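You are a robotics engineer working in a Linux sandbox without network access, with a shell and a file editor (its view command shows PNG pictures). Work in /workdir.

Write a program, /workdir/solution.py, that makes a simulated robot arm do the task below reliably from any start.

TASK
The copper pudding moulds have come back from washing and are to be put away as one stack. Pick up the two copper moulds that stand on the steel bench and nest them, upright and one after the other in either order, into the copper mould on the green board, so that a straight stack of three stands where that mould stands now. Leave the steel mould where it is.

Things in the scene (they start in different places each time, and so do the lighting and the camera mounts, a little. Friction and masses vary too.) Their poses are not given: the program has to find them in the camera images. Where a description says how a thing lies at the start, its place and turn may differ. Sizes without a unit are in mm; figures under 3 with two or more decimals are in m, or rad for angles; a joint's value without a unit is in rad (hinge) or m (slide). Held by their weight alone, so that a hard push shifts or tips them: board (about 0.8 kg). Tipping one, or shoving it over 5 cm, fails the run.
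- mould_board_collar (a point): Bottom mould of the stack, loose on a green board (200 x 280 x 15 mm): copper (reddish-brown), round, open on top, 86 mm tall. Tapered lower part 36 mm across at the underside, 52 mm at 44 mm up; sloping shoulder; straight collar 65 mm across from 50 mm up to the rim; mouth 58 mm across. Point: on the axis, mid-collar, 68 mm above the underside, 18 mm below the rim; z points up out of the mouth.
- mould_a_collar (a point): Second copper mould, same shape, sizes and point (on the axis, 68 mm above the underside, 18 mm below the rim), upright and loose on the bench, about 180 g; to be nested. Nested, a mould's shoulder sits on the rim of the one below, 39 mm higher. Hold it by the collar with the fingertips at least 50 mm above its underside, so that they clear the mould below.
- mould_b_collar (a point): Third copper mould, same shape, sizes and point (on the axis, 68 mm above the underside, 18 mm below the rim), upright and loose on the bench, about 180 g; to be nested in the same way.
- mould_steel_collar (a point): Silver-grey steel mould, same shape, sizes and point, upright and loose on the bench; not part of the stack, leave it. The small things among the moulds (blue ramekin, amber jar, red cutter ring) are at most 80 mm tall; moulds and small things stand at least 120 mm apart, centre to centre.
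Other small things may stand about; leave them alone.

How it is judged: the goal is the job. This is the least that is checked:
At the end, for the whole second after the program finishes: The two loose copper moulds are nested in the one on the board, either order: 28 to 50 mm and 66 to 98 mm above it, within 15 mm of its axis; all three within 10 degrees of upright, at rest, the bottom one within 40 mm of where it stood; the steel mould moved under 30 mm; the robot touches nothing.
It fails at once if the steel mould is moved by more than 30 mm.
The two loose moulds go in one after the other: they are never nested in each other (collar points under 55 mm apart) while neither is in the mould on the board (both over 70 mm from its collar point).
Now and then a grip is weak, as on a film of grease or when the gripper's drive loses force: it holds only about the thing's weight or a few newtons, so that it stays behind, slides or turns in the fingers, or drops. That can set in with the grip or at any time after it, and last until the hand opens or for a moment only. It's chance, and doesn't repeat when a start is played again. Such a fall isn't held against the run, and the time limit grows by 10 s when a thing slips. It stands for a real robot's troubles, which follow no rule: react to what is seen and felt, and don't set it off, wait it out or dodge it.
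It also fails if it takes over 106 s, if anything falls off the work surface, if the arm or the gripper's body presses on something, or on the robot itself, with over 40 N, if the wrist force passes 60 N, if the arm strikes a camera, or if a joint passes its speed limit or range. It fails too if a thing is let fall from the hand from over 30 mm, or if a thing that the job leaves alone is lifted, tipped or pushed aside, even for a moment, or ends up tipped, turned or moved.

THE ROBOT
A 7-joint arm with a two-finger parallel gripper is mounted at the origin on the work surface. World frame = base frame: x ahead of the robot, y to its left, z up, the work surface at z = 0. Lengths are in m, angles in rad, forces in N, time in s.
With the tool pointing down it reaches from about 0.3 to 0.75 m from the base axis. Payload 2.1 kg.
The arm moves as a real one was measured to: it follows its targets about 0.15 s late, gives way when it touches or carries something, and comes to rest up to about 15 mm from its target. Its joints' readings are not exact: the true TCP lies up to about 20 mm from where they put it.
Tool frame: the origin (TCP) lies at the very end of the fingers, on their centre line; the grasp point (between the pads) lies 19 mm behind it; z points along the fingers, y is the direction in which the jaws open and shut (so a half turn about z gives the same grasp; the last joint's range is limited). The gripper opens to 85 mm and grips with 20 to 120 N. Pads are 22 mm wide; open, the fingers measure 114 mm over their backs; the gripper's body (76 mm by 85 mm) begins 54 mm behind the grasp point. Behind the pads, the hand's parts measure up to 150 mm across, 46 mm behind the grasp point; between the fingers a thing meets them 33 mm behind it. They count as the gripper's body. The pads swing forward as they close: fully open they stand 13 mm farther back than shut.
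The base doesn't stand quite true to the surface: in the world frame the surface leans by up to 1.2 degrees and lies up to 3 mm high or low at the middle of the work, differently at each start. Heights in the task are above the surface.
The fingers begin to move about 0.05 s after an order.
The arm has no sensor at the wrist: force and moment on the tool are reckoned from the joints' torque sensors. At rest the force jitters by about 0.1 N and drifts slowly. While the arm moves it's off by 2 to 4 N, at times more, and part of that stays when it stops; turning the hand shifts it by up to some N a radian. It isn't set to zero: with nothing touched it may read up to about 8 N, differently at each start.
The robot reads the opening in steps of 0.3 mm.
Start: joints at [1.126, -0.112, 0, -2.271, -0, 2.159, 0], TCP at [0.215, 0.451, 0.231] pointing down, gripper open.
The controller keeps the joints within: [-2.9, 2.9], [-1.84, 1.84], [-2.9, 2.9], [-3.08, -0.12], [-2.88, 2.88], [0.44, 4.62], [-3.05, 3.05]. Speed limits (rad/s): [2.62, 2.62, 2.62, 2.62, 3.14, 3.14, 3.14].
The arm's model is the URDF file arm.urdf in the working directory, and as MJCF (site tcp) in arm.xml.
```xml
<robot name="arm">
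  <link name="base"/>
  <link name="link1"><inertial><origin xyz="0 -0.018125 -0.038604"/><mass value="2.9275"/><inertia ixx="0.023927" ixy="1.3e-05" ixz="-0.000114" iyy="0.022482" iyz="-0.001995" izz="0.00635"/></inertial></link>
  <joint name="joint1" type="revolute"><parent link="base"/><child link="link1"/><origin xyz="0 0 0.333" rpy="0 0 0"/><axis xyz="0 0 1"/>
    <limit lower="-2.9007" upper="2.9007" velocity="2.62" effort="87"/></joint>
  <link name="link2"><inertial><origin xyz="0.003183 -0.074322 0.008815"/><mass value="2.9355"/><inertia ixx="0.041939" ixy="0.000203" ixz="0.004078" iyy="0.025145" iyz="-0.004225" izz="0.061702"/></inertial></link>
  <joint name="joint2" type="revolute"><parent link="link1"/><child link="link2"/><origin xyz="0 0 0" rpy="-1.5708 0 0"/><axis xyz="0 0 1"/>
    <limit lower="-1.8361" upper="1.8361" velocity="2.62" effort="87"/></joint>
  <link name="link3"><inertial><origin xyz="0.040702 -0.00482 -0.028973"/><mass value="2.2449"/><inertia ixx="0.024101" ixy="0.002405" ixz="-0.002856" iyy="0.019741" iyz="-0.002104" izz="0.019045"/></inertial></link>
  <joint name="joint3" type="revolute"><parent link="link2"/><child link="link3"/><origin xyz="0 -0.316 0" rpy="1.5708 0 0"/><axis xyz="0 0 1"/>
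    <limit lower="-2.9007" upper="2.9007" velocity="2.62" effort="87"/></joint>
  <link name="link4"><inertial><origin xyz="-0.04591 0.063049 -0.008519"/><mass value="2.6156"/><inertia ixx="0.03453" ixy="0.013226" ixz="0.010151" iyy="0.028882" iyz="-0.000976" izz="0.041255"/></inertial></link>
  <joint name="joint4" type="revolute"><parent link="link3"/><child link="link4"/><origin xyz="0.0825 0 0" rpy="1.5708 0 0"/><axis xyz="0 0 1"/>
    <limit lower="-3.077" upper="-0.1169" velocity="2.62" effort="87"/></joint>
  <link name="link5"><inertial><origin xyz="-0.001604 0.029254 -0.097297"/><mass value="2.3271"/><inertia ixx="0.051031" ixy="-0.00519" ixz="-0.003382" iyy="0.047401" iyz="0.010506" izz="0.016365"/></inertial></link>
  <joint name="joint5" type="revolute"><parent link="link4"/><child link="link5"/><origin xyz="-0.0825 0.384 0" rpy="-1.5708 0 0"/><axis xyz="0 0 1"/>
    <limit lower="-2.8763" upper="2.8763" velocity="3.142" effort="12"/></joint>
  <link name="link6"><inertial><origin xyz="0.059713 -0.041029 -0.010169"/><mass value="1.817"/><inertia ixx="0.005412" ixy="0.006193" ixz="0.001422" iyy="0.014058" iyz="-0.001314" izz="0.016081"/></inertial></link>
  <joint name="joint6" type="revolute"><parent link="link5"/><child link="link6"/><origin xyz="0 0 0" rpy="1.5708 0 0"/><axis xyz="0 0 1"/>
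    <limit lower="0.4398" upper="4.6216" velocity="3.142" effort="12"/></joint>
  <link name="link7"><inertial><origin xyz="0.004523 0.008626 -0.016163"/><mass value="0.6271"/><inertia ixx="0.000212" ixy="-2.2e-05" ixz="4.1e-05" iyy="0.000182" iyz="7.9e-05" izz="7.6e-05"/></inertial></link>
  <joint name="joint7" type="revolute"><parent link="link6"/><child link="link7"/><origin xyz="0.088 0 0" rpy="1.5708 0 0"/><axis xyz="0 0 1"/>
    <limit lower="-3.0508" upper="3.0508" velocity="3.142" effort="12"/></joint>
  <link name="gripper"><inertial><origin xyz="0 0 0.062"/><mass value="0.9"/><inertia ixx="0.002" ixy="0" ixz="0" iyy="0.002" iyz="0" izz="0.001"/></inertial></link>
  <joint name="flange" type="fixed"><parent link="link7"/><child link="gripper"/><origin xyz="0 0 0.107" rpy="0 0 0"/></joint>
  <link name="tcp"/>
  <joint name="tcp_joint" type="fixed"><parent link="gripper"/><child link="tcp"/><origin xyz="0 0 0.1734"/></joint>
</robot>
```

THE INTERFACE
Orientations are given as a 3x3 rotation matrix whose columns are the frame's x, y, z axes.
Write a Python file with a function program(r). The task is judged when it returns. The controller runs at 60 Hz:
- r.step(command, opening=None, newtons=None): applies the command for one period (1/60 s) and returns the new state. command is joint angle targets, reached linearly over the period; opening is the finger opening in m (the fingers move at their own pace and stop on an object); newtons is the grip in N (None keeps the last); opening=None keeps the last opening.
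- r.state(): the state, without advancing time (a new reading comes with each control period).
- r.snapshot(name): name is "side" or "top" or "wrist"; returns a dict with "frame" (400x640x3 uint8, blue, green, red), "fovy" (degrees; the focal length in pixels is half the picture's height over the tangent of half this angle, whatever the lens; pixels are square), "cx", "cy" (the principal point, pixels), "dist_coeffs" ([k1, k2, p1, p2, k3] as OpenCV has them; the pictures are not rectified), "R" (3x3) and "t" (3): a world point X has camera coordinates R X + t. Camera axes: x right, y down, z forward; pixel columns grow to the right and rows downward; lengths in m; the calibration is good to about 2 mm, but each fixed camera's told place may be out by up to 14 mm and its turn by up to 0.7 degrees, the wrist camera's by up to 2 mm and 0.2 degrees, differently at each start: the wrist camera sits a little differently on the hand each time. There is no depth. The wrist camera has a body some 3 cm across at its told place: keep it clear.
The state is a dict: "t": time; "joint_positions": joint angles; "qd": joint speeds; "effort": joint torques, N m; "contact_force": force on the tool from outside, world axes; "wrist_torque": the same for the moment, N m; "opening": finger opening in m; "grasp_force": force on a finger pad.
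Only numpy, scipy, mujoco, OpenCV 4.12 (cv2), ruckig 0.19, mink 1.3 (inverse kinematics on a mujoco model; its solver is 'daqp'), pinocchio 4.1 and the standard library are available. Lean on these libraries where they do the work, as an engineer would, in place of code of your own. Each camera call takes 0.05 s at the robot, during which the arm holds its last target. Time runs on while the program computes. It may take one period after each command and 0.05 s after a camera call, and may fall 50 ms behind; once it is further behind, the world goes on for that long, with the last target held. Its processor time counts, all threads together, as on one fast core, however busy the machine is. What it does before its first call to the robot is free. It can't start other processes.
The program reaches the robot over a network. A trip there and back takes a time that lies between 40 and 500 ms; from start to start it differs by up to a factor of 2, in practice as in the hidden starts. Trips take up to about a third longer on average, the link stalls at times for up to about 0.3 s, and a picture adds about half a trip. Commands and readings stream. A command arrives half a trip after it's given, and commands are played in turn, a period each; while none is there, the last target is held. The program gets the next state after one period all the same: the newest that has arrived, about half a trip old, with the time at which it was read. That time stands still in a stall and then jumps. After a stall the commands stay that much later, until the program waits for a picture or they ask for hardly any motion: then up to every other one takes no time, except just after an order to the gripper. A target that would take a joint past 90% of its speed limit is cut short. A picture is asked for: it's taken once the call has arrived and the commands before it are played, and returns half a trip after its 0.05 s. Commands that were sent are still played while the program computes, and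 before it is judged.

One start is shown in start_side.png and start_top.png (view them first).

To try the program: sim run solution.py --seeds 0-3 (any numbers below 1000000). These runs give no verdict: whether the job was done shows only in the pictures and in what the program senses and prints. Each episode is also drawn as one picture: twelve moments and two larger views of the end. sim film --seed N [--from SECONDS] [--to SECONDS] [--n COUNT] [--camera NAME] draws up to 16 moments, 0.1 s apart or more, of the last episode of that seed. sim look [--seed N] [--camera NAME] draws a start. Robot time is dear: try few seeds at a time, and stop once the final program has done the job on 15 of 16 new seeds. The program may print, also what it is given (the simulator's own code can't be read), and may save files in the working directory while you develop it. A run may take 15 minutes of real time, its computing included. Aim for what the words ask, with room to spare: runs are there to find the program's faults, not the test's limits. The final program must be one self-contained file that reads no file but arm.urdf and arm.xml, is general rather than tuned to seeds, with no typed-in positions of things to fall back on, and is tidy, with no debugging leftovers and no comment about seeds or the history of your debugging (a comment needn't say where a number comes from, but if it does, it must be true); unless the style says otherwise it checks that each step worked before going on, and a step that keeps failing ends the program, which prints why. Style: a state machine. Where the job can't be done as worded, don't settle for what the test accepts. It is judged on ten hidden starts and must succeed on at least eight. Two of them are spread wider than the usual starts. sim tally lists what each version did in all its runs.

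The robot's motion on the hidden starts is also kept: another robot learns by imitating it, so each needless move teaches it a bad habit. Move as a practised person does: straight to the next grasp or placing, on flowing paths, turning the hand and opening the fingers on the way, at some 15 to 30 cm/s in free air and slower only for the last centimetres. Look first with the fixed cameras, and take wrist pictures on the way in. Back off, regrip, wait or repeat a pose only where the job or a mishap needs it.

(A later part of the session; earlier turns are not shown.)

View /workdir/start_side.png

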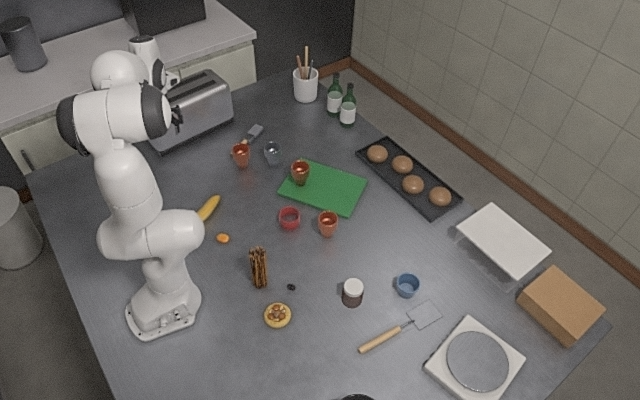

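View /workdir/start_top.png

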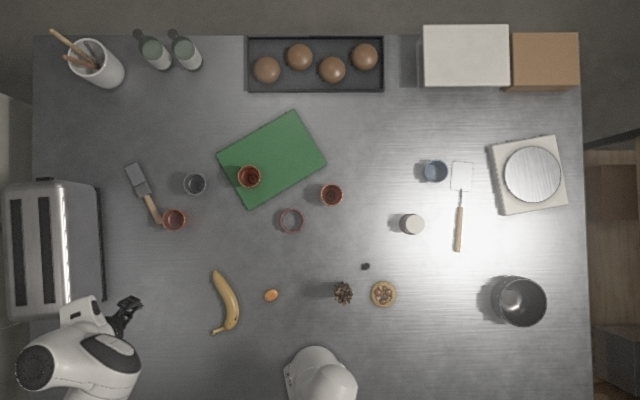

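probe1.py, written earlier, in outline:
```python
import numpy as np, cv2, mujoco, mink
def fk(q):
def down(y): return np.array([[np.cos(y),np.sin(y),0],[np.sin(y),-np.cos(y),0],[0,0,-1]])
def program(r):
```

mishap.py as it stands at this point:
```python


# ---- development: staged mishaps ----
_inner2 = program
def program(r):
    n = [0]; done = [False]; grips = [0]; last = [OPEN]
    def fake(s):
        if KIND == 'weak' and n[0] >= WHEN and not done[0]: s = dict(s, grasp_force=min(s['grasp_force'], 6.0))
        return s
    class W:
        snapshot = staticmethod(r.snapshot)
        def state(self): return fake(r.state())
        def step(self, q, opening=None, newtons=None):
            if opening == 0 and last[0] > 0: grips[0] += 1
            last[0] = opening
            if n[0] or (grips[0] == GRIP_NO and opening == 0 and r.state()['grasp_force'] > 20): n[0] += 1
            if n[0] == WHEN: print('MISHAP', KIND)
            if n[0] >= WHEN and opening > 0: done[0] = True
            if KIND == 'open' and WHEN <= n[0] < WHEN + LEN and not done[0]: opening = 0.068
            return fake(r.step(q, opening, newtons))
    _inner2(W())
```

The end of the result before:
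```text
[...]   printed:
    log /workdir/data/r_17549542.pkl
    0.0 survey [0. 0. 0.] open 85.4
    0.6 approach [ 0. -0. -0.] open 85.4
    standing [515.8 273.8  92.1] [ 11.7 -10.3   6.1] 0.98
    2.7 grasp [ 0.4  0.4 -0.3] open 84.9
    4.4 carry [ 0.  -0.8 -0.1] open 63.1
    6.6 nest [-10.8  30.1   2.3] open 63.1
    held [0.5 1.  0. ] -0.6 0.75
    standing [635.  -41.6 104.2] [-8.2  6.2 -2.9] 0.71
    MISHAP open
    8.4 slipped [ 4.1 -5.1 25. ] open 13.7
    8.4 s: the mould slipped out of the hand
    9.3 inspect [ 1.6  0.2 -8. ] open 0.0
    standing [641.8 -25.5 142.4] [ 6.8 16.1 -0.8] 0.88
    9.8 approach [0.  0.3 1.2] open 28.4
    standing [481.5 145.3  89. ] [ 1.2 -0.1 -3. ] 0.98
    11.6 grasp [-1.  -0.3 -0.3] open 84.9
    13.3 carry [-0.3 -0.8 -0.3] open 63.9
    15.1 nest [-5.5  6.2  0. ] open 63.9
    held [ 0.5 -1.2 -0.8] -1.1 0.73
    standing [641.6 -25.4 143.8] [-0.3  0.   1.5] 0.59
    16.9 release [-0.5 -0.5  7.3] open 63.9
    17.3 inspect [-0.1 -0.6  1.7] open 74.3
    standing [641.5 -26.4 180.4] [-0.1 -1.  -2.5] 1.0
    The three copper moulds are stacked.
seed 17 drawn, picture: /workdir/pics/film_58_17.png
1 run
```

```bash
cd /workdir; sim film --seed 18 --from 5.8 --to 7.3 --n 16 --camera wrist; python - <<'E'
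import pickle,numpy as np
from probe1 import fk
np.set_printoptions(precision=1,suppress=True)
L=pickle.load(open('data/r_17510439.pkl','rb'))
for q,o,s in L['steps']:
    if 6.0<s['t']<6.5: print('%.2f'%s['t'],o,fk(s['joint_positions'])[0]*1e3,'%.1f %.1f'%(s['opening']*1e3,s['grasp_force']))
E
ls -t pics | head -2
```

View /workdir/pics/film_57_18.png

```text
picture: /workdir/pics/part_1_18.png
6.02 0.068 [619.  281.6 206.2] 62.8 58.4
6.03 0.068 [622.1 277.5 206.8] 62.8 58.4
6.05 0.068 [625.3 273.5 207.3] 62.8 58.4
6.07 0.0 [628.5 269.5 207.6] 62.8 58.4
6.08 0.0 [631.7 265.5 207.7] 62.8 58.4
6.09 0.0 [633.3 263.5 207.8] 62.8 58.4
6.11 0.0 [636.5 259.5 207.7] 62.8 58.4
6.12 0.0 [639.6 255.6 207.6] 62.8 58.4
6.14 0.0 [642.8 251.7 207.4] 62.8 58.4
6.16 0.0 [646.  247.9 207.2] 62.8 58.4
6.17 0.0 [649.1 244.  206.9] 62.8 58.4
6.19 0.0 [652.3 240.2 206.7] 62.8 58.4
6.21 0.0 [655.4 236.4 206.4] 62.8 58.4
6.22 0.0 [658.4 232.6 206.2] 62.8 58.4
6.24 0.0 [661.5 228.9 206. ] 63.3 32.7
6.26 0.0 [664.4 225.2 205.8] 65.2 0.0
6.28 0.0 [667.4 221.6 205.7] 67.2 0.0
6.29 0.0 [670.3 218.1 205.8] 67.2 0.0
6.31 0.0 [673.2 214.7 206. ] 65.5 0.0
6.33 0.0 [676.  211.4 206.2] 63.3 5.4
6.33 0.0 [677.2 209.7 206.2] 62.2 1.2
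6.34 0.0 [678.4 208.1 206.2] 60.9 0.0
6.36 0.0 [680.8 205.  206.2] 58.7 0.0
6.39 0.0 [685.4 199.3 206.6] 53.8 0.0
6.42 0.0 [688.5 195.4 207. ] 50.0 0.0
6.43 0.0 [690.4 193.1 207.3] 47.5 0.0
6.45 0.0 [692.1 190.9 207.6] 45.0 0.0
6.47 0.0 [693.7 188.9 207.9] 42.3 0.0
6.48 0.0 [695.1 187.1 208.2] 39.9 0.0
part_1_18.png
film_58_17.png
```

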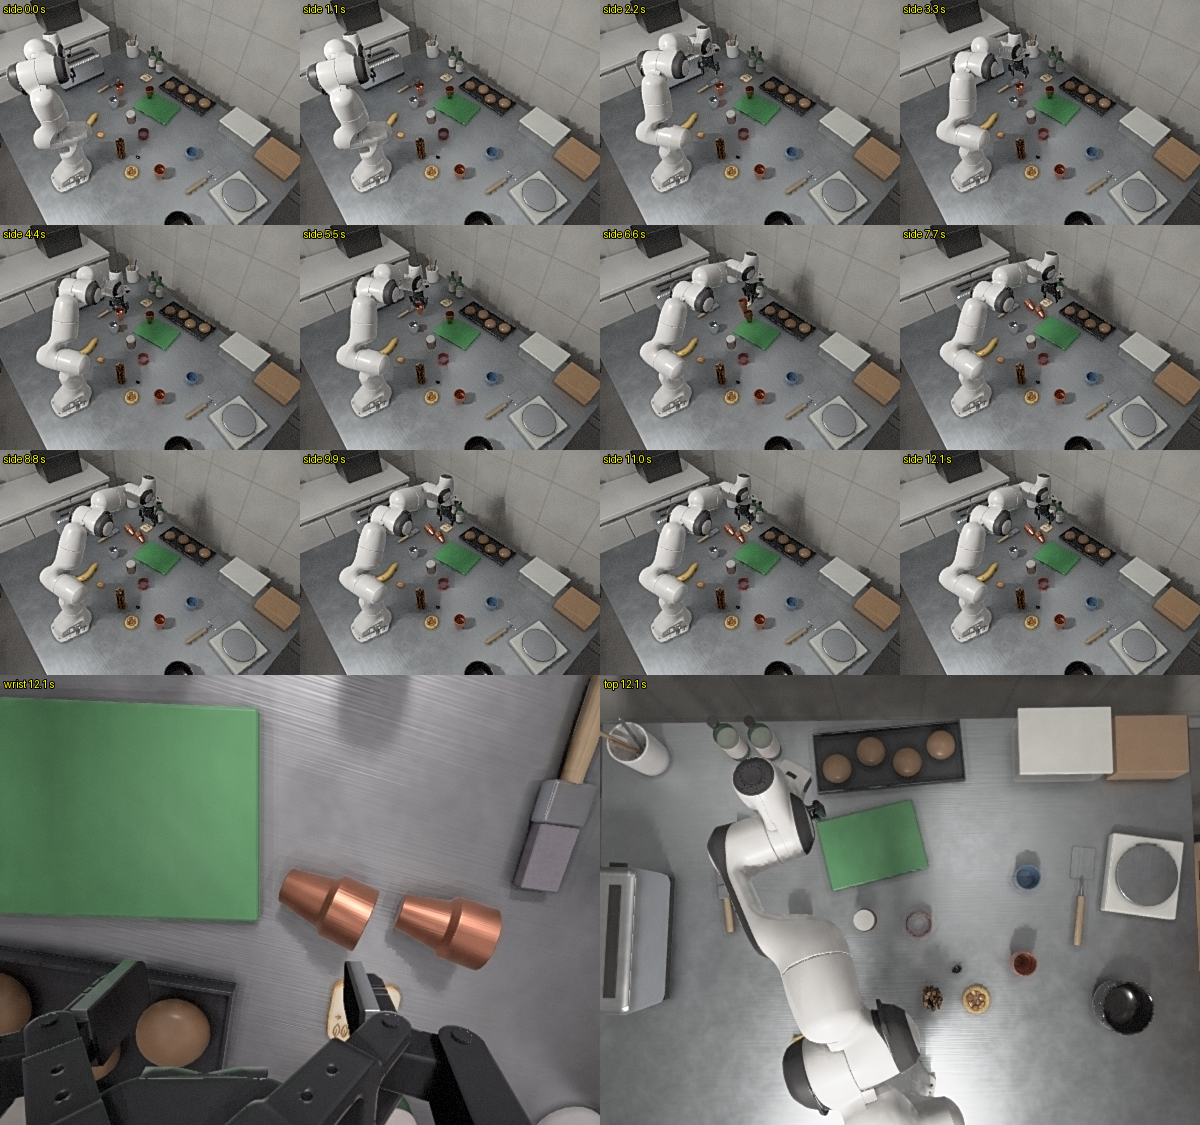

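```bash
cd /workdir; sed -i 's/opening = 0.068/opening = 0.065/' mishap.py
t(){ (cat full.py; echo "KIND='$1';WHEN=$2;GRIP_NO=$3;LEN=$5"; cat mishap.py rec.py) > m.py; sim run m.py --seeds $4 | grep -v copper\ \\[; }
t open 70 1 18 2
```

```bash
cd /workdir; sed -n 1,420p solution.py
```

```bash
cd /workdir; sed -n '421,$p' solution.py; awk 'length>120{print FILENAME": "FNR" "length}' solution.py
```

```text
seed 18: ran (23.21 s, 0.33 s of it while the program computed)
  peaks (forces smoothed over 0.04 s; joint_speed as a share of its limit): {'wrist_N': 9.51, 'joint_speed': 0.39}
  printed:
    log /workdir/data/r_17653085.pkl
    0.0 survey [0. 0. 0.] open 85.4
    0.5 approach [0. 0. 0.] open 85.4
    standing [547.4 362.9  90.7] [-4.3 -2.9  4.7] 1.0
    3.0 grasp [1.6 2.5 2. ] open 84.9
    4.7 carry [-0.7 -0.  -0.2] open 62.8
    5.3 s: the grip weakened
    5.6 carry [0.1 0.9 2. ] open 62.2
    MISHAP open
    6.3 s: the grip weakened
    6.7 carry [ 0.9 -1.1  1.7] open 62.8
    8.0 nest [-3.4  5.  -0. ] open 62.8
    held [0.  0.2 9.8] -0.6 0.72
    standing [682.  179.3 107. ] [-1.6 -5.8  1.3] 0.57
    9.7 release [-0.9  0.2  6.6] open 62.8
    standing [681.5 179.8 147.8] [-0.5  0.4  1.8] 0.98
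    10.3 approach [-1.2  0.1 -0.7] open 84.9
    standing [ 326.2 -328.3   85.6] [-0.7 -7.9 -5.1] 1.0
    13.6 grasp [ 0.3 -0.3 -2. ] open 84.9
    15.3 carry [-0.8 -0.2 -0.7] open 63.9
    18.4 nest [-3.5 -6.2  0.2] open 63.1
    held [ 0.3 -0.   1.1] 0.0 0.7
    standing [681.8 179.3 145.9] [ 0.3 -0.5 -1.9] 0.6
    20.1 release [-0.7  0.1  6.1] open 63.1
    20.4 inspect [-0.7  0.2  4. ] open 73.4
    standing [681.1 179.1 187.6] [-0.7 -0.1  2.8] 0.99
    The three copper moulds are stacked.
seed 18 drawn, picture: /workdir/pics/film_59_18.png
1 run
```

```text
"""Nest the two loose copper moulds in the copper mould on the green board.

The fixed cameras find the moulds roughly. One wrist picture on the way in to each
grasp and each placing measures the rims relative to the hand. A state machine (Job)
runs the steps, checks each one, and recovers a mould that slips or falls over.
"""
from collections import Counter
from dataclasses import dataclass
from enum import Enum

import cv2
import mink
import mujoco
import numpy as np
from ruckig import InputParameter, Ruckig, Trajectory
from scipy.optimize import minimize
from scipy.spatial.transform import Rotation

cv2.setNumThreads(1)

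DT = 1 / 60
UP = np.array([0.0, 0.0, 1.0])

# The mould and the board.
HEIGHT = 0.086
COLLAR_HEIGHT = 0.036
PROFILE = [(0.0, 0.018), (0.044, 0.026), (0.050, 0.0325), (HEIGHT, 0.0325)]     # height, radius
NEST_RISE = 0.039
FALLEN_LEAN = np.arctan2(0.050, 0.0325 - 0.018)     # from upright, lying on its foot and its shoulder
MOULD_NEWTONS = 1.8
BOARD = 0.015

# Radii of the edges that a picture shows: the rim's inner and outer edge, and the collar's lower edge.
MOUTH_RADIUS = 0.0291
LIP_RADIUS = 0.0325
SHOULDER_RADIUS = 0.0317

OPEN = 0.085
GRIP_NEWTONS = 50


class GiveUp(Exception):
    """The job cannot go on; the message says why."""


@dataclass
class Grip:
    """How a mould sits in the hand: its rim's centre in the tool frame, and its tilt about the jaws' axis."""
    rim: np.ndarray
    tilt: float

    def point(self, below_rim):
        """A point on the mould's axis, in the tool frame."""
        return self.rim + below_rim * np.array([np.sin(self.tilt), 0, np.cos(self.tilt)])


# Both keep the fingertips over 50 mm above the mould's underside, and the rim off the palm.
STRAIGHT_GRIP = Grip(np.array([0.0, 0.0, -0.033]), 0.0)
SLANTED_GRIP = Grip(np.array([-0.009, 0.0, -0.0225]), 0.87)         # for a mould that has fallen over


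def unit(v):
    return v / np.linalg.norm(v)


def apart(a, b):
    """Level distance between two points."""
    return np.linalg.norm((a - b)[:2])


def azimuth(v):
    return np.arctan2(v[1], v[0])


def heading(yaw):
    return np.array([np.cos(yaw), np.sin(yaw), 0.0])


def wrap(angle):
    return (angle + np.pi) % (2 * np.pi) - np.pi


def lattice(*axes):
    return np.stack(np.meshgrid(*axes), -1).reshape(-1, len(axes))


# ---------------------------------------------------------------- seeing

def circle(centre, axis, radius, count):
    u = unit(np.cross(axis, [1.0, 0.0, 0.0] if abs(axis[2]) > 0.7 else UP))
    angle = np.arange(count)[:, None] * 2 * np.pi / count
    return centre + radius * (np.cos(angle) * u + np.sin(angle) * np.cross(axis, u))


class Picture:
    """One camera frame with its calibration."""

    def __init__(self, shot):
        self.frame = shot["frame"]
        self.R, self.t = np.asarray(shot["R"]), np.asarray(shot["t"])
        self.eye = -self.R.T @ self.t
        f = self.frame.shape[0] / 2 / np.tan(np.radians(shot["fovy"]) / 2)
        self.K = np.array([[f, 0, shot["cx"]], [0, f, shot["cy"]], [0, 0, 1]])
        self.dist = np.asarray(shot["dist_coeffs"], float)

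    def project(self, points):
        """Pixels of world points. Faster than cv2.projectPoints, which also makes Jacobians."""
        c = (points @ self.R.T + self.t).astype(np.float32)
        x, y = (np.clip(c[..., i] / np.maximum(c[..., 2], 1e-3), -1.5, 1.5) for i in (0, 1))
        k1, k2, p1, p2, k3 = self.dist
        r2 = x * x + y * y
        gain = 1 + r2 * (k1 + r2 * (k2 + r2 * k3))
        u = x * gain + 2 * p1 * x * y + p2 * (r2 + 2 * x * x)
        v = y * gain + 2 * p2 * x * y + p1 * (r2 + 2 * y * y)
        return (np.stack([u, v], -1) * self.K[0, 0] + self.K[:2, 2]).astype(np.float32)

    def sample(self, image, points):
        """Values of an image-sized array at a (rows, columns, 3) array of world points."""
        return cv2.remap(image, self.project(points), None, cv2.INTER_LINEAR)

    def at_height(self, point, z):
        """The point at height z on the line of sight through a point."""
        return self.eye + (point - self.eye) * (z - self.eye[2]) / (point[2] - self.eye[2])

    def colours(self):
        """Smoothed blue, green and red planes, balanced so that the steel bench is grey."""
        image = cv2.GaussianBlur(self.frame.astype(np.float32), (0, 0), 1.0) + 2
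        some = image[::8, ::8].reshape(-1, 3)
        some = some[(np.ptp(some, axis=1) < 0.25 * some[:, 1]) & (some[:, 1] > 40)]
        tint = np.median(some / some[:, 1:2], axis=0) if len(some) else np.ones(3)
        return [plane / np.float32(k) for plane, k in zip(cv2.split(image), tint)]

    def copper(self, least_redness=0.05):
        """How much each pixel looks like copper, 0 to 1: reddish, and neither red nor tan."""
        b, g, r = self.colours()
        redness = (r - g) / (r + g)
        hue = (g - b) / np.maximum(r - b, 1)
        return (np.clip((redness - least_redness) / 0.08, 0, 1)
                * np.clip((0.18 - abs(hue - 0.25)) / 0.08, 0, 1))

    def green(self):
        b, g, r = self.colours()
        return (g > 1.15 * np.maximum(r, b)).astype(np.float32)

    def silhouette(self, rim, down):
        """Mask of the pixels that a mould covers."""
        ring = circle(np.zeros(3), down, 1.0, 24)
        rings = self.project(np.array([rim + (HEIGHT - h) * down + radius * ring for h, radius in PROFILE]))
        mask = np.zeros(self.frame.shape[:2], np.uint8)
        for pair in zip(rings, rings[1:]):
            cv2.fillConvexPoly(mask, cv2.convexHull(np.round(16 * np.vstack(pair)).astype(np.int32)), 1, shift=4)
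        return mask


def level_grid(centre, half_x, half_y, cell):
    """A level grid of world points, x down the rows and y along the columns."""
    x, y = np.meshgrid(np.arange(-half_x, half_x + cell / 2, cell),
                       np.arange(-half_y, half_y + cell / 2, cell), indexing="ij")
    return centre + np.stack([x, y, np.zeros_like(x)], -1)


def disc_mean(image, radius):
    """Mean of an image over a disc (radius in pixels) around each pixel."""
    kernel = cv2.getStructuringElement(cv2.MORPH_ELLIPSE, (2 * round(radius) + 1,) * 2)
    return cv2.filter2D(image, -1, kernel / np.float32(kernel.sum()), borderType=cv2.BORDER_CONSTANT)


def find_copper(top, side):
    """Mould-sized copper things in the arm's reach, as points at collar height, best first.

    Glare can wash a mould's colour out in either picture, so a clear sight in one is enough.
    """
    cell = 0.004
    grid = level_grid(np.array([0.45, 0.0, 0.075]), 0.4, 0.7, cell)
    faint = top.sample(top.copper(least_redness=0.01), grid)
    above = disc_mean(0.7 * top.sample(top.copper(), grid) + 0.3 * faint, 0.028 / cell)
    unexplained = side.sample(side.copper(), grid)

    def distance(point):
        return np.hypot(grid[..., 0] - point[0], grid[..., 1] - point[1])

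    allowed = (distance([0, 0]) > 0.25) & (distance([0, 0]) < 0.85)
    found = []
    for _ in range(5):
        aslant = disc_mean(unexplained, 0.024 / cell)
        nearby = cv2.dilate(aslant, np.ones((11, 11)))       # the cameras disagree by some centimetres
        score = allowed * (above + 0.1 * aslant + 0.7 * nearby)
        if score.max() < 0.55:
            break
        point = grid[np.unravel_index(score.argmax(), score.shape)]
        for _ in range(3):
            near = distance(point) < 0.042
            point = np.average(grid[near], axis=0, weights=faint[near] + 0.05 * aslant[near] + 1e-6)
        found.append(point)
        allowed &= distance(point) > 0.065
        for height, radius in ((0.085, 0.05), (0.05, 0.045), (0.02, 0.04)):     # its body, as the side camera sees it
            unexplained[distance(side.at_height(np.append(point[:2], height), point[2])) < radius] = 0
    return found


def find_board(top):
    """The board's outline in world x, y, or None."""
    grid = level_grid(np.array([0.5, 0.0, BOARD]), 0.4, 0.7, 0.004)
    mask = (top.sample(top.green(), grid) > 0.5).astype(np.uint8)
    count, labels, stats, _ = cv2.connectedComponentsWithStats(mask)
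    if count < 2:
        return None
    largest = labels == 1 + stats[1:, cv2.CC_STAT_AREA].argmax()
    return cv2.convexHull(grid[largest][:, :2].astype(np.float32))


def find_fallen(picture, guess, ground):
    """Rim centre and yaw (from mouth to foot) of a mould that lies on its side near a guess, or None."""
    middle = np.append(guess[:2], ground + 0.033)
    near = np.zeros(picture.frame.shape[:2], np.uint8)
    cv2.fillConvexPoly(near, picture.project(circle(middle, UP, 0.085, 24)).astype(np.int32), 1)
    _, g, r = picture.colours()
    count, labels, stats, _ = cv2.connectedComponentsWithStats(
        cv2.morphologyEx(near * ((r - g) / (r + g) > 0.07) * (picture.copper() > 0.2), cv2.MORPH_CLOSE, np.ones((5, 5))))
    if count < 2:
        return None
    blob = (labels == 1 + stats[1:, cv2.CC_STAT_AREA].argmax()).astype(np.uint8)
    area = cv2.countNonZero(blob)

    def pose(x):
        """x is the middle of the mould (cm) and its yaw (tenths of a radian)."""
        down = heading(x[2] / 10) * np.sin(FALLEN_LEAN) - UP * np.cos(FALLEN_LEAN)
        return np.append(x[:2] / 100, middle[2]) - 0.031 * down, down

    def mismatch(x):
        mask = picture.silhouette(*pose(x))
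        both = cv2.countNonZero(mask & blob)
        return 1 - both / (area + cv2.countNonZero(mask) - both)

    grid = level_grid(middle, 0.09, 0.09, 0.002)
    centre = 100 * grid[picture.sample(blob, grid) > 0].mean(0)[:2]
    start = min((np.append(centre, 10 * yaw) for yaw in np.arange(0, 2 * np.pi, np.pi / 8)), key=mismatch)
    fit = minimize(mismatch, start, method="Nelder-Mead",
                   options=dict(initial_simplex=start + np.vstack([np.zeros(3), np.diag([0.6, 0.6, 2])]), xatol=0.03, fatol=0.003))
    return (pose(fit.x)[0], fit.x[2] / 10) if fit.fun < 0.28 else None


def climb(score, starts, steps):
    """Pattern search from several starts, on ever finer edges; the best pose and its score."""
    for size, gap in ((1, 0.0015), (1, 0.0012), (1, 0.001), (0.5, 0.0008), (0.5, 0.0008), (0.25, 0.0008)):
        poses = starts[:, None] + size * steps
        scores = score(poses.reshape(-1, starts.shape[1]), gap).reshape(len(starts), -1)
        starts = poses[np.arange(len(starts)), scores.argmax(1)]
    return starts[scores.max(1).argmax()], scores.max()


class RimFinder:
    """Measures moulds in a wrist picture.

    Going outwards across a rim, the redness falls twice: from the dark inside to the
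    paler lip, and from the lip to whatever lies behind it.
    """

    def __init__(self, picture):
        self.picture = picture
        _, g, r = picture.colours()
        self.redness = (r - g) / (r + g + 20)
        self.light = 0.15 * np.log(r + 15)
        self.visible = np.zeros_like(r)
        self.visible[3:-3, 3:-3] = 1

    def hide(self, rim, down):
        """Ignore the part of the picture that this mould covers."""
        self.visible[cv2.dilate(self.picture.silhouette(rim, down), np.ones((5, 5))) > 0] = 0

    def contrast(self, centres, spokes, radius, gap):
        """Fall of redness and rise of light outwards across circles, one row per circle."""
        inner, outer = (self.picture.project(centres[:, None] + r * spokes) for r in (radius - gap, radius + gap))
        red, light, visible = ([cv2.remap(image, pixels, None, cv2.INTER_LINEAR) for pixels in (inner, outer)]
                               for image in (self.redness, self.light, self.visible))
        seen = np.minimum(*visible)
        return seen * (red[0] - red[1]), seen * (light[1] - light[0])

    def rim_edges(self, centres, spokes, gap):
        """Strength of the rim's inner and outer edge, by edge, circle and spoke."""
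        return np.array([sum(self.contrast(centres, spokes, MOUTH_RADIUS, gap)),
                         self.contrast(centres, spokes, LIP_RADIUS, gap)[0]])

    def rim_score(self, centres, spokes, gap):
        return np.tanh(self.rim_edges(centres, spokes, gap) / 0.1).mean((0, 2))

    def search(self, guess, across, up_down):
        """The likeliest level rims near a guess, by correlation with rings of several sizes."""
        pic, cell = self.picture, 0.0012
        grid = level_grid(guess, across + 0.045, across + 0.045, cell)
        weight = np.clip(cv2.dilate(pic.sample(self.redness, grid), np.ones((5, 5))) / 0.1, 0, 1)
        weight *= cv2.erode(pic.sample(self.visible, grid), np.ones((3, 3)))
        gx, gy = np.gradient(pic.sample(self.light - self.redness, grid))
        gain = weight / (np.hypot(gx, gy) + 0.04)
        x, y = np.mgrid[-35:36, -35:36].astype(np.float32)
        radial = np.maximum(np.hypot(x, y), 1)
        allowed = np.linalg.norm(grid - guess, axis=-1) < across
        span = pic.eye[2] - guess[2]
        found = []
        for scale in np.arange(span / (span + up_down), span / (span - up_down), 0.035):
            ring = sum(np.exp(-(radial - scale * r / cell) ** 2) for r in (MOUTH_RADIUS, LIP_RADIUS))
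            ring = (ring / (ring.sum() * radial)).astype(np.float32)
            score = allowed * sum(cv2.filter2D(g * gain, -1, ring * k, borderType=cv2.BORDER_CONSTANT)
                                  for g, k in ((gx, x), (gy, y)))
            point = grid[np.unravel_index(score.argmax(), score.shape)]
            found.append((score.max(), pic.eye + (point - pic.eye) / scale))
        found.sort(key=lambda item: -item[0])
        return np.array([point for _, point in found[:5]])

    def standing(self, guess, across, up_down, least_seen=0.75):
        """The rim's centre of an upright mould near a guess, or None if too small a share of it shows both edges."""
        spokes = circle(np.zeros(3), UP, 1.0, 96)
        starts = self.search(guess, across, up_down)
        sight = starts[0] - self.picture.eye
        steps = lattice(*[[-1, 0, 1]] * 3) @ [[0.0006, 0, 0], [0, 0.0006, 0], 0.014 * sight]
        centre, _ = climb(lambda centres, gap: self.rim_score(centres, spokes, gap), starts, steps)
        seen = np.mean(self.rim_edges(centre[None], spokes, 0.0012).min(0) > 0.02)
        return centre if seen > least_seen else None

    def held(self, position, rotation, intended):
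        """The grip on the mould in the hand, which may have slid or turned from the intended one, or None."""
        to_eye = rotation.T @ (self.picture.eye - position) - intended.rim
        in_view = np.linspace(0.6, 2 * np.pi - 1.2, 32)      # the hand hides the rest of the rim
        near_side = np.linspace(2.6, 4.2, 16)

        def score(poses, gap):
            """A pose is the x, y, z and tilt of a Grip."""
            c, s = np.cos(poses[:, 3:]), np.sin(poses[:, 3:])
            x, y, z = rotation.T
            centres, ahead, down = position + poses[:, :3] @ rotation.T, c * x - s * z, s * x + c * z
            rim, near = (np.cos(a)[:, None] * ahead[:, None] + np.sin(a)[:, None] * y for a in (in_view, near_side))
            shoulder = np.hypot(*self.contrast(centres + COLLAR_HEIGHT * down, near, SHOULDER_RADIUS, gap))
            return 0.8 * self.rim_score(centres, rim, gap) + 0.2 * np.tanh(shoulder / 0.07).mean(1)

        # Shifted across the pads, slid out along its axis, and turned about the middle of the collar.
        across, slid, turn = lattice(np.linspace(-0.006, 0.006, 7), np.linspace(-0.006, 0.027, 12),
                                     np.linspace(-0.4, 0.4, 9)).T
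        tilt, (x, y, z) = intended.tilt + turn, intended.point(COLLAR_HEIGHT / 2)
        out = slid - COLLAR_HEIGHT / 2
        poses = np.stack([x + across * np.cos(tilt) + out * np.sin(tilt), np.full_like(tilt, y),
                          z - across * np.sin(tilt) + out * np.cos(tilt), tilt], 1)
        starts = np.vstack([poses[np.argsort(-score(poses, 0.002))[:4]], [*intended.rim, intended.tilt]])
        steps = lattice(*[[-1, 0, 1]] * 4) * [0.001, 0.001, 0.0015, 0.04]
        steps[:, :2] += steps[:, 2:3] * to_eye[:2] / to_eye[2]
        pose, quality = climb(score, starts, steps)
        return Grip(pose[:3], pose[3]) if quality > 0.25 else None


# ---------------------------------------------------------------- moving

def tool_rotation(attitude):
    """An attitude is a yaw and a pitch: the fingers point down, swung by the pitch towards the yaw's heading."""
    yaw, pitch = attitude
    return Rotation.from_euler("ZXY", [yaw, np.pi, pitch]).as_matrix()


class Leg:
    """A jerk-limited shift and turn, from rest to rest. Legs that overlap in time add up to a flowing path."""

    def __init__(self, shift, speed, turn=(0, 0)):
        self.shift, self.turn, self.start = np.asarray(shift, float), np.asarray(turn, float), 0.0
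        self.length = np.linalg.norm(self.shift)
        size = max(self.length + 0.3 * abs(self.turn[1]), 0.25 * abs(self.turn[0]), 1e-4)
        request = InputParameter(1)
        request.current_position, request.target_position = [0.0], [1.0]
        request.max_velocity = [speed / size]
        request.max_acceleration, request.max_jerk = [0.7 / size], [3.0 / size]
        self.profile = Trajectory(1)
        Ruckig(1).calculate(request, self.profile)
        self.duration = self.profile.duration

    @property
    def end(self):
        return self.start + self.duration

    def share(self, t):
        return self.profile.at_time(float(np.clip(t - self.start, 0, self.duration)))[0][0]

    def time_at(self, distance):
        """When the leg has covered a distance."""
        times = np.arange(self.start, self.end, DT)
        return next((t for t in times if self.share(t) * self.length >= distance), self.end)


class Arm:
    """Streams tool poses, offsetting the joint targets for the arm's lag, sag and friction."""

    # A spring and damper model of the arm, fitted to recorded free motion.
    JOINT_STIFFNESS = np.array([37.6, 34.1, 47.8, 22.0, 36.8, 26.2, 10.0])
    JOINT_DAMPING = np.array([4.7, 6.8, 5.2, 5.2, 3.6, 2.0, 1.0])
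    FLANGE_STIFFNESS = np.repeat([756.0, 13.6], 3)
    FLANGE_DAMPING = np.repeat([39.6, 1.9], 3)
    FRICTION = np.array([0.80, 1.27, 0.71, 0.99, 0.79, 0.92, 0.47])
    TORQUE_BIAS = np.array([-0.28, 0.24, -0.31, -0.63, 0.04, -0.31, 0.05])
    SAG_NEWTONS = 3.0
    # True joint angles less their readings, fitted to wrist pictures of standing moulds.
    READING_ERROR = np.array([0.0185, 0.003, -0.008, -0.008, 0.021, -0.016, -0.009])

    def __init__(self, robot):
        self.robot = robot
        self.model = mujoco.MjModel.from_xml_path("arm.xml")
        self.model.qpos0[:] = -self.READING_ERROR
        self.model.jnt_range[3, 1] = -0.58      # the elbow stays short of straight
        self.scratch = mujoco.MjData(self.model)
        self.ik = mink.Configuration(self.model)
        self.tool_task = mink.FrameTask("tcp", "site", position_cost=1.0, orientation_cost=0.15)
        self.posture_task = mink.PostureTask(self.model, cost=[0, 0, 0.05, 0, 0, 0, 0])
        self.posture_task.set_target(np.zeros(7))
        self.limits = [mink.ConfigurationLimit(self.model, min_distance_from_limits=0.08),
                       mink.VelocityLimit(self.model, {f"joint{i + 1}": 1.3 if i < 4 else 1.8 for i in range(7)})]

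        self.state = robot.state()
        self.ik.update(self.state["joint_positions"])
        self.position, rotation = self.measured_pose()
        self.attitude = np.array([azimuth(rotation[:, 0]), 0.0])
        self.askew = Rotation.from_matrix(rotation @ tool_rotation(self.attitude).T).as_rotvec()
        self.velocity = np.zeros(7)
        self.slide = np.zeros(7)            # the way each joint last moved, -1 to 1
        self.offset = np.zeros(7)
        self.opening = OPEN
```

```text
        self.load = 0.0
        self.last_touch = self.position     # where the fingers last felt something

    def pose_at(self, readings):
        self.scratch.qpos[:] = readings
        mujoco.mj_kinematics(self.model, self.scratch)
        return self.scratch.site_xpos[0].copy(), self.scratch.site_xmat[0].reshape(3, 3).copy()

    def measured_pose(self):
        return self.pose_at(self.state["joint_positions"])

    def step(self):
        """One control period towards the present reference pose."""
        self.askew *= 0.95                  # the slight lean that the hand starts with fades out
        rotation = mink.SO3.exp(self.askew) @ mink.SO3.from_matrix(tool_rotation(self.attitude))
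        self.tool_task.set_target(mink.SE3.from_rotation_and_translation(rotation, self.position))
        moved = DT * mink.solve_ik(self.ik, [self.tool_task, self.posture_task], DT, "daqp",
                                   damping=1e-5, limits=self.limits)
        self.ik.update(self.ik.q + moved)
        if np.linalg.norm(self.ik.data.site_xpos[0] - self.position) > 0.02:
            raise GiveUp("the arm cannot reach that far")
        acceleration = np.clip((moved / DT - self.velocity) / DT, -4, 4)
        self.velocity = moved / DT
        self.slide = np.clip(self.slide + np.clip(moved / 0.0003, -0.3, 0.3), -1, 1)

        data, jac, inertial = self.ik.data, np.zeros((6, 7)), np.zeros(7)
        mujoco.mj_jacBody(self.model, data, jac[:3], jac[3:], self.model.body("gripper").id)
        mujoco.mj_crb(self.model, data)
        mujoco.mj_mulM(self.model, data, inertial, acceleration)
        torque = (inertial + self.JOINT_DAMPING * self.velocity + jac.T @ (self.FLANGE_DAMPING * (jac @ self.velocity))
                  + 0.9 * self.FRICTION * self.slide + self.TORQUE_BIAS + (self.SAG_NEWTONS + self.load) * jac[2])
        stiffness = np.diag(self.JOINT_STIFFNESS) + jac.T @ (self.FLANGE_STIFFNESS[:, None] * jac)
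        change = np.linalg.solve(stiffness, torque) - self.offset
        self.offset += change * min(0.6, 0.012 / max(abs(change).max(), 1e-9))
        target = np.clip(self.ik.q + self.offset, *(self.model.jnt_range + [0.03, -0.03]).T)
        self.state = self.robot.step(target, self.opening, GRIP_NEWTONS)
        if self.state["grasp_force"] > 1:
            self.last_touch = self.measured_pose()[0]

    def follow(self, legs, alarm=None):
        """Run overlapping legs. If the alarm sounds, brake along the path and return False."""
        position, attitude = self.position, self.attitude
        t, pace, braking = 0.0, 1.0, False
        while t < max(leg.end for leg in legs) and pace > 0:
            braking = braking or (alarm is not None and alarm())
            pace -= DT / 0.25 if braking else 0
            t += max(pace, 0) * DT
            shares = [leg.share(t) for leg in legs]
            self.position = position + sum(s * leg.shift for s, leg in zip(shares, legs))
            self.attitude = attitude + sum(s * leg.turn for s, leg in zip(shares, legs))
            self.step()
        return not braking

    def travel(self, goal, attitude, cruise=0.0, clear=0.0, slack=0.003, alarm=None):
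        """Arch to a pose at cruise height, straying at most `slack` sideways while below `clear`."""
        cruise = max(cruise, self.position[2], goal[2])
        up = Leg(UP * (cruise - self.position[2]), 0.25)
        across = Leg((goal - self.position) * [1, 1, 0], 0.3, attitude - self.attitude)
        across.start = max(0.0, up.time_at(clear - self.position[2]) - across.time_at(slack))
        down = Leg(UP * (goal[2] - cruise), 0.2)
        down.start = max(up.end - 0.2, across.end - down.duration, 0.0)
        return self.follow([up, across, down], alarm)

    def lower(self, goal, attitude, free, speed, alarm=None):
        """Go down to a pose, lined up over it within the first `free` metres and gently at the end."""
        drop = self.position[2] - goal[2]
        across = Leg((goal - self.position) * [1, 1, 0], 0.15, attitude - self.attitude)
        last = Leg(-UP * np.clip(drop, 0, 0.012), 0.04)
        first = Leg(-UP * (drop - last.length), speed)
        first.start = max(0.0, across.end - first.time_at(free))
        last.start = max(first.start, first.end - 0.25)
        return self.follow([across, first, last], alarm)

    def wait(self, seconds, until=None):
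        """Hold still, at most until a condition is met; tells whether it was."""
        for _ in range(round(seconds / DT)):
            self.step()
            if until is not None and until():
                return True
        return False

    def let_go(self, look):
        """Open the hand; if asked, take a wrist picture while word of the opening is on its way."""
        def is_open():
            return self.state["opening"] > 0.072

        self.opening, self.load = OPEN, 0.0
        self.wait(0.2)
        picture = self.look("wrist") if look else None
        if not (is_open() or self.wait(2.0, until=is_open)):
            raise GiveUp("the hand does not open")
        return picture

    def look(self, camera):
        shot = dict(self.robot.snapshot(camera))
        self.state = self.robot.state()
        if camera == "wrist":
            # Its told pose takes the joint readings at face value.
            told_at, told = self.pose_at(self.state["joint_positions"] - self.READING_ERROR)
            position, rotation = self.measured_pose()
            to_camera = shot["R"] @ told @ rotation.T
            shot["t"] = shot["t"] + shot["R"] @ told_at - to_camera @ position
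            shot["R"] = to_camera
        return Picture(shot)


# ---------------------------------------------------------------- the job

class State(Enum):
    SURVEY = "survey"
    APPROACH = "approach"
    LINE_UP = "line_up"
    GRASP = "grasp"
    REGRIP = "regrip"
    CARRY = "carry"
    PUT_BACK = "put_back"
    NEST = "nest"
    RELEASE = "release"
    INSPECT = "inspect"
    SLIPPED = "slipped"
    DONE = "done"


class Job:
    """Each state is a method that acts, checks the outcome and returns the next state."""

    TRIES = 4               # failures of one kind, per mould
    VIEW_HEIGHT = 0.06      # of the TCP above a rim, for a wrist picture
    AIM_GAP = 0.04          # between the carried mould and the stack, for a wrist picture
    WRIST_TURN = 2.8        # how far the hand may turn from its rest

    def __init__(self, robot):
        self.arm = Arm(robot)
        self.home = self.arm.position, self.arm.attitude
        self.board = None           # outline of the board, as the fixed cameras put it
        self.base = None            # rim of the mould on the board, likewise
        self.loose = []             # rims of the moulds to fetch, likewise; the first is in work
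        self.false_leads = []       # places, likewise, where the wrist camera saw no mould
        self.shift = np.zeros(3)    # from there to where the wrist camera puts things
        self.top = None             # top rim of the stack, once the wrist camera has seen it
        self.rim = None             # rim of the mould in work, where it is picked up
        self.grip = STRAIGHT_GRIP
        self.grasp_attitude = None
        self.nested = 0
        self.failures = Counter()

    def run(self):
        state = State.SURVEY
        while state is not State.DONE:
            state = getattr(self, state.value)()

    def failed(self, reason):
        print(f"{self.arm.state['t']:.1f} s: {reason}")
        self.failures[reason] += 1
        if self.failures[reason] >= self.TRIES:
            raise GiveUp(f"{reason} ({self.TRIES} times)")

    # What is known and felt.

    @property
    def stack(self):
        """The stack's top rim."""
        return self.base + self.shift if self.top is None else self.top

    def hand_empty(self):
        return self.arm.state["opening"] < 0.056

    def grip_weak(self):
        return self.arm.state["grasp_force"] < 0.4 * GRIP_NEWTONS

    def bump_alarm(self):
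        """An alarm for an upward push on the hand, counted from the present reading."""
        at_rest = self.arm.state["contact_force"][2]
        return lambda: self.arm.state["contact_force"][2] - at_rest > 15

    def over_board(self, point):
        """How far inside the board's outline a point is; negative outside."""
        return cv2.pointPolygonTest(self.board, tuple(point[:2]), True)

    def count_in(self, rim):
        """Count the mould in work as nested, if this top rim shows that it is."""
        if rim is None or abs(rim[2] - self.stack[2] - NEST_RISE) > 0.015:
            return False
        self.top = rim
        self.nested += 1
        self.loose = self.loose[1:]
        self.failures.clear()
        return True

    def next_mould(self):
        if self.nested == 2:
            return State.DONE
        return State.APPROACH if self.loose else State.SURVEY

    # Where the hand goes.

    def upright_attitude(self, rim):
        """Pointing down with the wrist at rest, or turned to keep the knuckles off the stack."""
        yaw, distance = azimuth(rim), apart(rim, self.stack)
        if 0.06 < distance < 0.15:
            off_line = wrap(2 * (azimuth(self.stack - rim) - yaw)) / 2
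            leeway = np.interp(distance, [0.08, 0.12, 0.15], [0, 0.7, np.pi / 2])
            yaw += off_line - np.clip(off_line, -leeway, leeway)
        return np.array([yaw, 0.0])

    def placing_attitude(self):
        """The attitude that holds the mould upright over the stack."""
        if self.grip is STRAIGHT_GRIP:
            return np.array([azimuth(self.stack), 0.0])
        # A slanted hand reaches best from the side and a little from behind.
        side = np.copysign(1.9, self.grasp_attitude[0] - azimuth(self.rim))
        return np.array([azimuth(self.stack) + side, -self.grip.tilt])

    def plan_grasp(self, rim, grip, attitude):
        self.rim, self.grip, self.grasp_attitude = rim, grip, attitude

    def plan_fallen_grasp(self, picture, guess):
        """Plan the grasp of a mould that lies near a guess; tells whether one was seen."""
        ground = self.shift[2] + (BOARD if self.over_board(guess - self.shift) > 0 else 0)
        found = find_fallen(picture, guess, ground)
        if found is None:
            return False
        rim, yaw = found
        turn, turned = wrap(yaw - azimuth(rim)), self.arm.attitude[0] - azimuth(rim)
        if abs(turn) > self.WRIST_TURN:     # stop short of the wrist's limit, on the side that the hand is turned to
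            turn = np.copysign(self.WRIST_TURN, turned if abs(turned) > 2 else turn)
        self.plan_grasp(rim, SLANTED_GRIP, np.array([azimuth(rim) + turn, FALLEN_LEAN - SLANTED_GRIP.tilt]))
        return True

    def grasp_position(self):
        return self.rim - tool_rotation(self.grasp_attitude) @ self.grip.rim

    def room_beside_stack(self):
        """Whether the hand's knuckles and its leaning body miss the stack at the planned grasp."""
        yaw, to_stack = self.grasp_attitude[0], self.stack - self.grasp_position()
        ahead, aside = to_stack @ heading(yaw), abs(to_stack @ heading(yaw + np.pi / 2))
        knuckles = np.hypot(max(abs(ahead + 0.02) - 0.03, 0), max(aside - 0.075, 0))
        body = np.hypot(max(abs(ahead + 0.05) - 0.045, 0), max(aside - 0.043, 0))
        return min(knuckles, body) > LIP_RADIUS + 0.003

    def fly_over(self, point, attitude):
        """Take the empty hand to where it sees a rim from above, keeping clear of the stack."""
        clear = max(self.stack[2], point[2])
        self.arm.travel(point + UP * self.VIEW_HEIGHT, attitude, cruise=clear + 0.035, clear=clear)

    # The states.

    def survey(self):
        """Find the moulds with the fixed cameras, with the arm out of their way."""
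        arm = self.arm
        if apart(arm.position, self.home[0]) > 0.01:
            arm.travel(*self.home, clear=self.stack[2] + 0.02)
        top, side = arm.look("top"), arm.look("side")
        found = find_copper(top, side)
        if self.base is None:
            self.board = find_board(top)
            on_board = [] if self.board is None else [p for p in found if self.over_board(p) > -0.01]
            if not on_board:
                self.failed("no copper mould is seen on a green board")
                return State.SURVEY
            point = on_board[0]
            self.base = np.append(top.at_height(point, point[2] + BOARD)[:2], BOARD + HEIGHT)
        found.sort(key=lambda p: sum(apart(p, spot) < 0.03 for spot in self.false_leads))
        self.loose = [np.append(p[:2], HEIGHT) for p in found if apart(p, self.base) > 0.05][:2 - self.nested]
        if not self.loose:
            self.failed("no loose copper mould is seen")
            return State.SURVEY
        if self.rim is None:        # the shorter round
            self.loose.sort(key=lambda p: apart(p, arm.position) - apart(p, self.base))
        else:                       # a dropped mould first, while the stack is low
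            self.loose.sort(key=lambda p: apart(p, arm.last_touch))
        return State.APPROACH

    def approach(self):
        """Fly over the next mould and measure how it stands or lies."""
        guess = self.loose[0] + self.shift
        attitude = self.upright_attitude(guess)
        for aside in (0.0, 0.04):           # a second viewpoint gets round glare
            self.fly_over(guess + aside * heading(attitude[0] + np.pi / 2), attitude)
            picture = self.arm.look("wrist")
            rim = RimFinder(picture).standing(guess, 0.055, 0.035)
            if rim is not None and apart(rim, self.stack) > 0.05:
                if self.rim is None:
                    self.shift = rim - guess
                self.plan_grasp(rim, STRAIGHT_GRIP, attitude)
                return State.GRASP
            if self.rim is not None and self.plan_fallen_grasp(picture, guess):     # none lies before the first grasp
                return State.LINE_UP
        self.failed("no mould to pick up is seen from the wrist")
        self.false_leads.append(self.loose[0])
        return State.SURVEY

    def line_up(self):
        """Turn the hand to a fallen mould, and measure it again from there."""
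        arm = self.arm
        if not self.room_beside_stack():
            raise GiveUp("the fallen mould lies too close to the stack to be gripped")
        goal = self.grasp_position()
        goal[2] = max(goal[2] + 0.09, self.stack[2] + 0.02 if apart(goal, self.stack) < 0.15 else 0)
        arm.travel(goal, self.grasp_attitude)
        if self.plan_fallen_grasp(arm.look("wrist"), self.rim + 0.03 * heading(self.grasp_attitude[0])):
            return State.GRASP
        self.failed("the fallen mould is lost from sight")
        return State.SURVEY

    def grasp(self):
        """Go down around the collar and close."""
        arm = self.arm
        goal = self.grasp_position()
        speed = 0.18 if self.grip is STRAIGHT_GRIP else 0.05        # a fallen mould may lie among other things
        if not arm.lower(goal, self.grasp_attitude, arm.position[2] - goal[2] - 0.038, speed, self.bump_alarm()):
            self.failed("the fingers met something on the way down")
            return State.APPROACH
        arm.opening = 0.0
        arm.wait(1.8, until=lambda: self.hand_empty() or (not self.grip_weak() and arm.state["opening"] < 0.07))
        if self.hand_empty() or self.grip_weak() or arm.state["opening"] >= 0.07:
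            self.failed("no firm grip on the collar")
            return State.REGRIP
        arm.load = MOULD_NEWTONS
        return State.CARRY

    def regrip(self):
        """Let go of the resting mould and measure it again from where the hand is."""
        rim = RimFinder(self.arm.let_go(look=True)).standing(self.rim, 0.02, 0.015, least_seen=0.55)
        if rim is None or apart(rim, self.arm.position) > 0.012:
            return State.APPROACH
        self.rim = rim
        return State.GRASP

    def carry(self):
        """Lift the mould and take it to just above the stack, where the camera sees past it."""
        arm = self.arm
        attitude = self.placing_attitude()
        foot = tool_rotation(attitude) @ self.grip.point(HEIGHT)
        stand_off = 0.008 if self.grip is STRAIGHT_GRIP else 0.17
        goal = self.stack + UP * self.AIM_GAP - foot + stand_off * heading(attitude[0])
        obstacle = self.stack[2] if apart(self.rim, self.stack) < 0.2 else HEIGHT + self.shift[2]

        def alarm():
            lifting = apart(arm.measured_pose()[0], self.grasp_position()) < 0.015
            return self.hand_empty() or (lifting and self.grip_weak())

        if arm.travel(goal, attitude, clear=obstacle - foot[2] + 0.01, slack=0.02, alarm=alarm):
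            return State.NEST
        if not self.hand_empty():
            self.failed("the grip weakened")
            arm.wait(0.3, until=self.hand_empty)        # the readings lag the stop
        if self.hand_empty():
            return State.SLIPPED
        return State.PUT_BACK if self.grip_weak() else State.CARRY

    def put_back(self):
        """Set a weakly held mould down where it came from."""
        arm = self.arm
        goal = self.grasp_position()
        arm.lower(goal, self.grasp_attitude, max(arm.position[2] - goal[2] - 0.09, 0.005), 0.12, self.hand_empty)
        return State.SLIPPED if self.hand_empty() else State.REGRIP

    def nest(self):
        """Measure the mould in the hand and the stack in one picture, and lower the one into the other."""
        arm = self.arm
        finder = RimFinder(arm.look("wrist"))
        if self.hand_empty():
            return State.SLIPPED
        position, rotation = arm.measured_pose()
        grip = finder.held(position, rotation, self.grip)
        if grip is None:
            self.failed("the mould in the hand could not be measured")
            arm.wait(0.2)
            return State.NEST
        rim, foot = (position + rotation @ grip.point(depth) for depth in (0, HEIGHT))
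        finder.hide(rim, unit(foot - rim))
        top = finder.standing(self.stack, 0.045, 0.025, least_seen=0.4)
        if top is None:
            self.failed("too little of the stack is seen")
            arm.travel(arm.position + 0.015 * heading(arm.attitude[0]), arm.attitude)
            return State.NEST
        if self.grip is SLANTED_GRIP:       # from the stand-off only the line of sight is exact
            top = finder.picture.at_height(top, self.stack[2])
        self.top = top

        # The hand makes up for a tilt only if it is beyond the picture's error.
        tilted = self.grip is SLANTED_GRIP or abs(grip.tilt) > 0.09
        attitude = np.array([arm.attitude[0], -grip.tilt if tilted else 0.0])
        goal = top - tool_rotation(attitude) @ grip.point(NEST_RISE) - UP * 0.003      # rest it on its seat
        bump = self.bump_alarm()
        arm.lower(goal, attitude, foot[2] - top[2] - 0.005, 0.12, lambda: bump() or self.hand_empty())
        if self.hand_empty():
            return State.SLIPPED
        if arm.position[2] - goal[2] > 0.01 or (bump() and arm.measured_pose()[0][2] - goal[2] > 0.02):
            self.failed("the mould did not go in")
            arm.travel(np.append(arm.position[:2], position[2]), arm.attitude)
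            return State.NEST
        return State.RELEASE

    def release(self):
        """Open, and see that the mould sits where it should. The last one is checked on the way out."""
        picture = self.arm.let_go(look=self.nested == 0)
        if picture is None:
            return State.INSPECT
        rim = RimFinder(picture).standing(self.stack + UP * NEST_RISE, 0.02, 0.02, least_seen=0.55)
        return self.next_mould() if self.count_in(rim) else State.INSPECT

    def inspect(self):
        """Look down on the stack, and tell from its top rim's height what became of the mould."""
        arm = self.arm
        expected = self.stack + UP * NEST_RISE
        if apart(arm.position, expected) < 0.06:
            self.fly_over(np.append(arm.position[:2], expected[2]), arm.attitude)
        else:
            self.fly_over(expected, self.upright_attitude(expected))
        rim = RimFinder(arm.look("wrist")).standing(expected, 0.05, 0.055)
        if self.count_in(rim):
            return self.next_mould()
        if rim is None:
            self.failed("no upright stack is seen")
            arm.travel(arm.position + 0.018 * heading(arm.attitude[0] + np.pi / 2), arm.attitude)
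            return State.INSPECT
        self.failed("the mould is not nested")
        if rim[2] > expected[2] and self.grip is STRAIGHT_GRIP:        # it is perched on the stack
            self.plan_grasp(rim, STRAIGHT_GRIP, arm.attitude)
            return State.GRASP
        if rim[2] < expected[2]:
            self.top = rim
        return State.SURVEY

    def slipped(self):
        """The hand is empty: look for the mould where it is likeliest to be."""
        arm = self.arm
        self.failed("the mould slipped out of the hand")
        arm.load = 0.0
        over_stack = apart(arm.position, self.stack) < 0.05
        rim = self.stack + UP * NEST_RISE if over_stack else self.rim
        if apart(arm.position, rim) < 0.05 and arm.position[2] < rim[2] + 0.01:     # the fingers may be in its mouth
            arm.travel(np.append(arm.position[:2], rim[2] + self.VIEW_HEIGHT), arm.attitude)
        arm.opening = OPEN
        stayed = apart(arm.last_touch, self.grasp_position()) < 0.025
        return State.APPROACH if stayed and not over_stack else State.INSPECT


def program(r):
    try:
        Job(r).run()
        print("The three copper moulds are stacked.")
    except GiveUp as reason:
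        print(f"Giving up: {reason}.")
solution.py: 219 121
solution.py: 239 131
```

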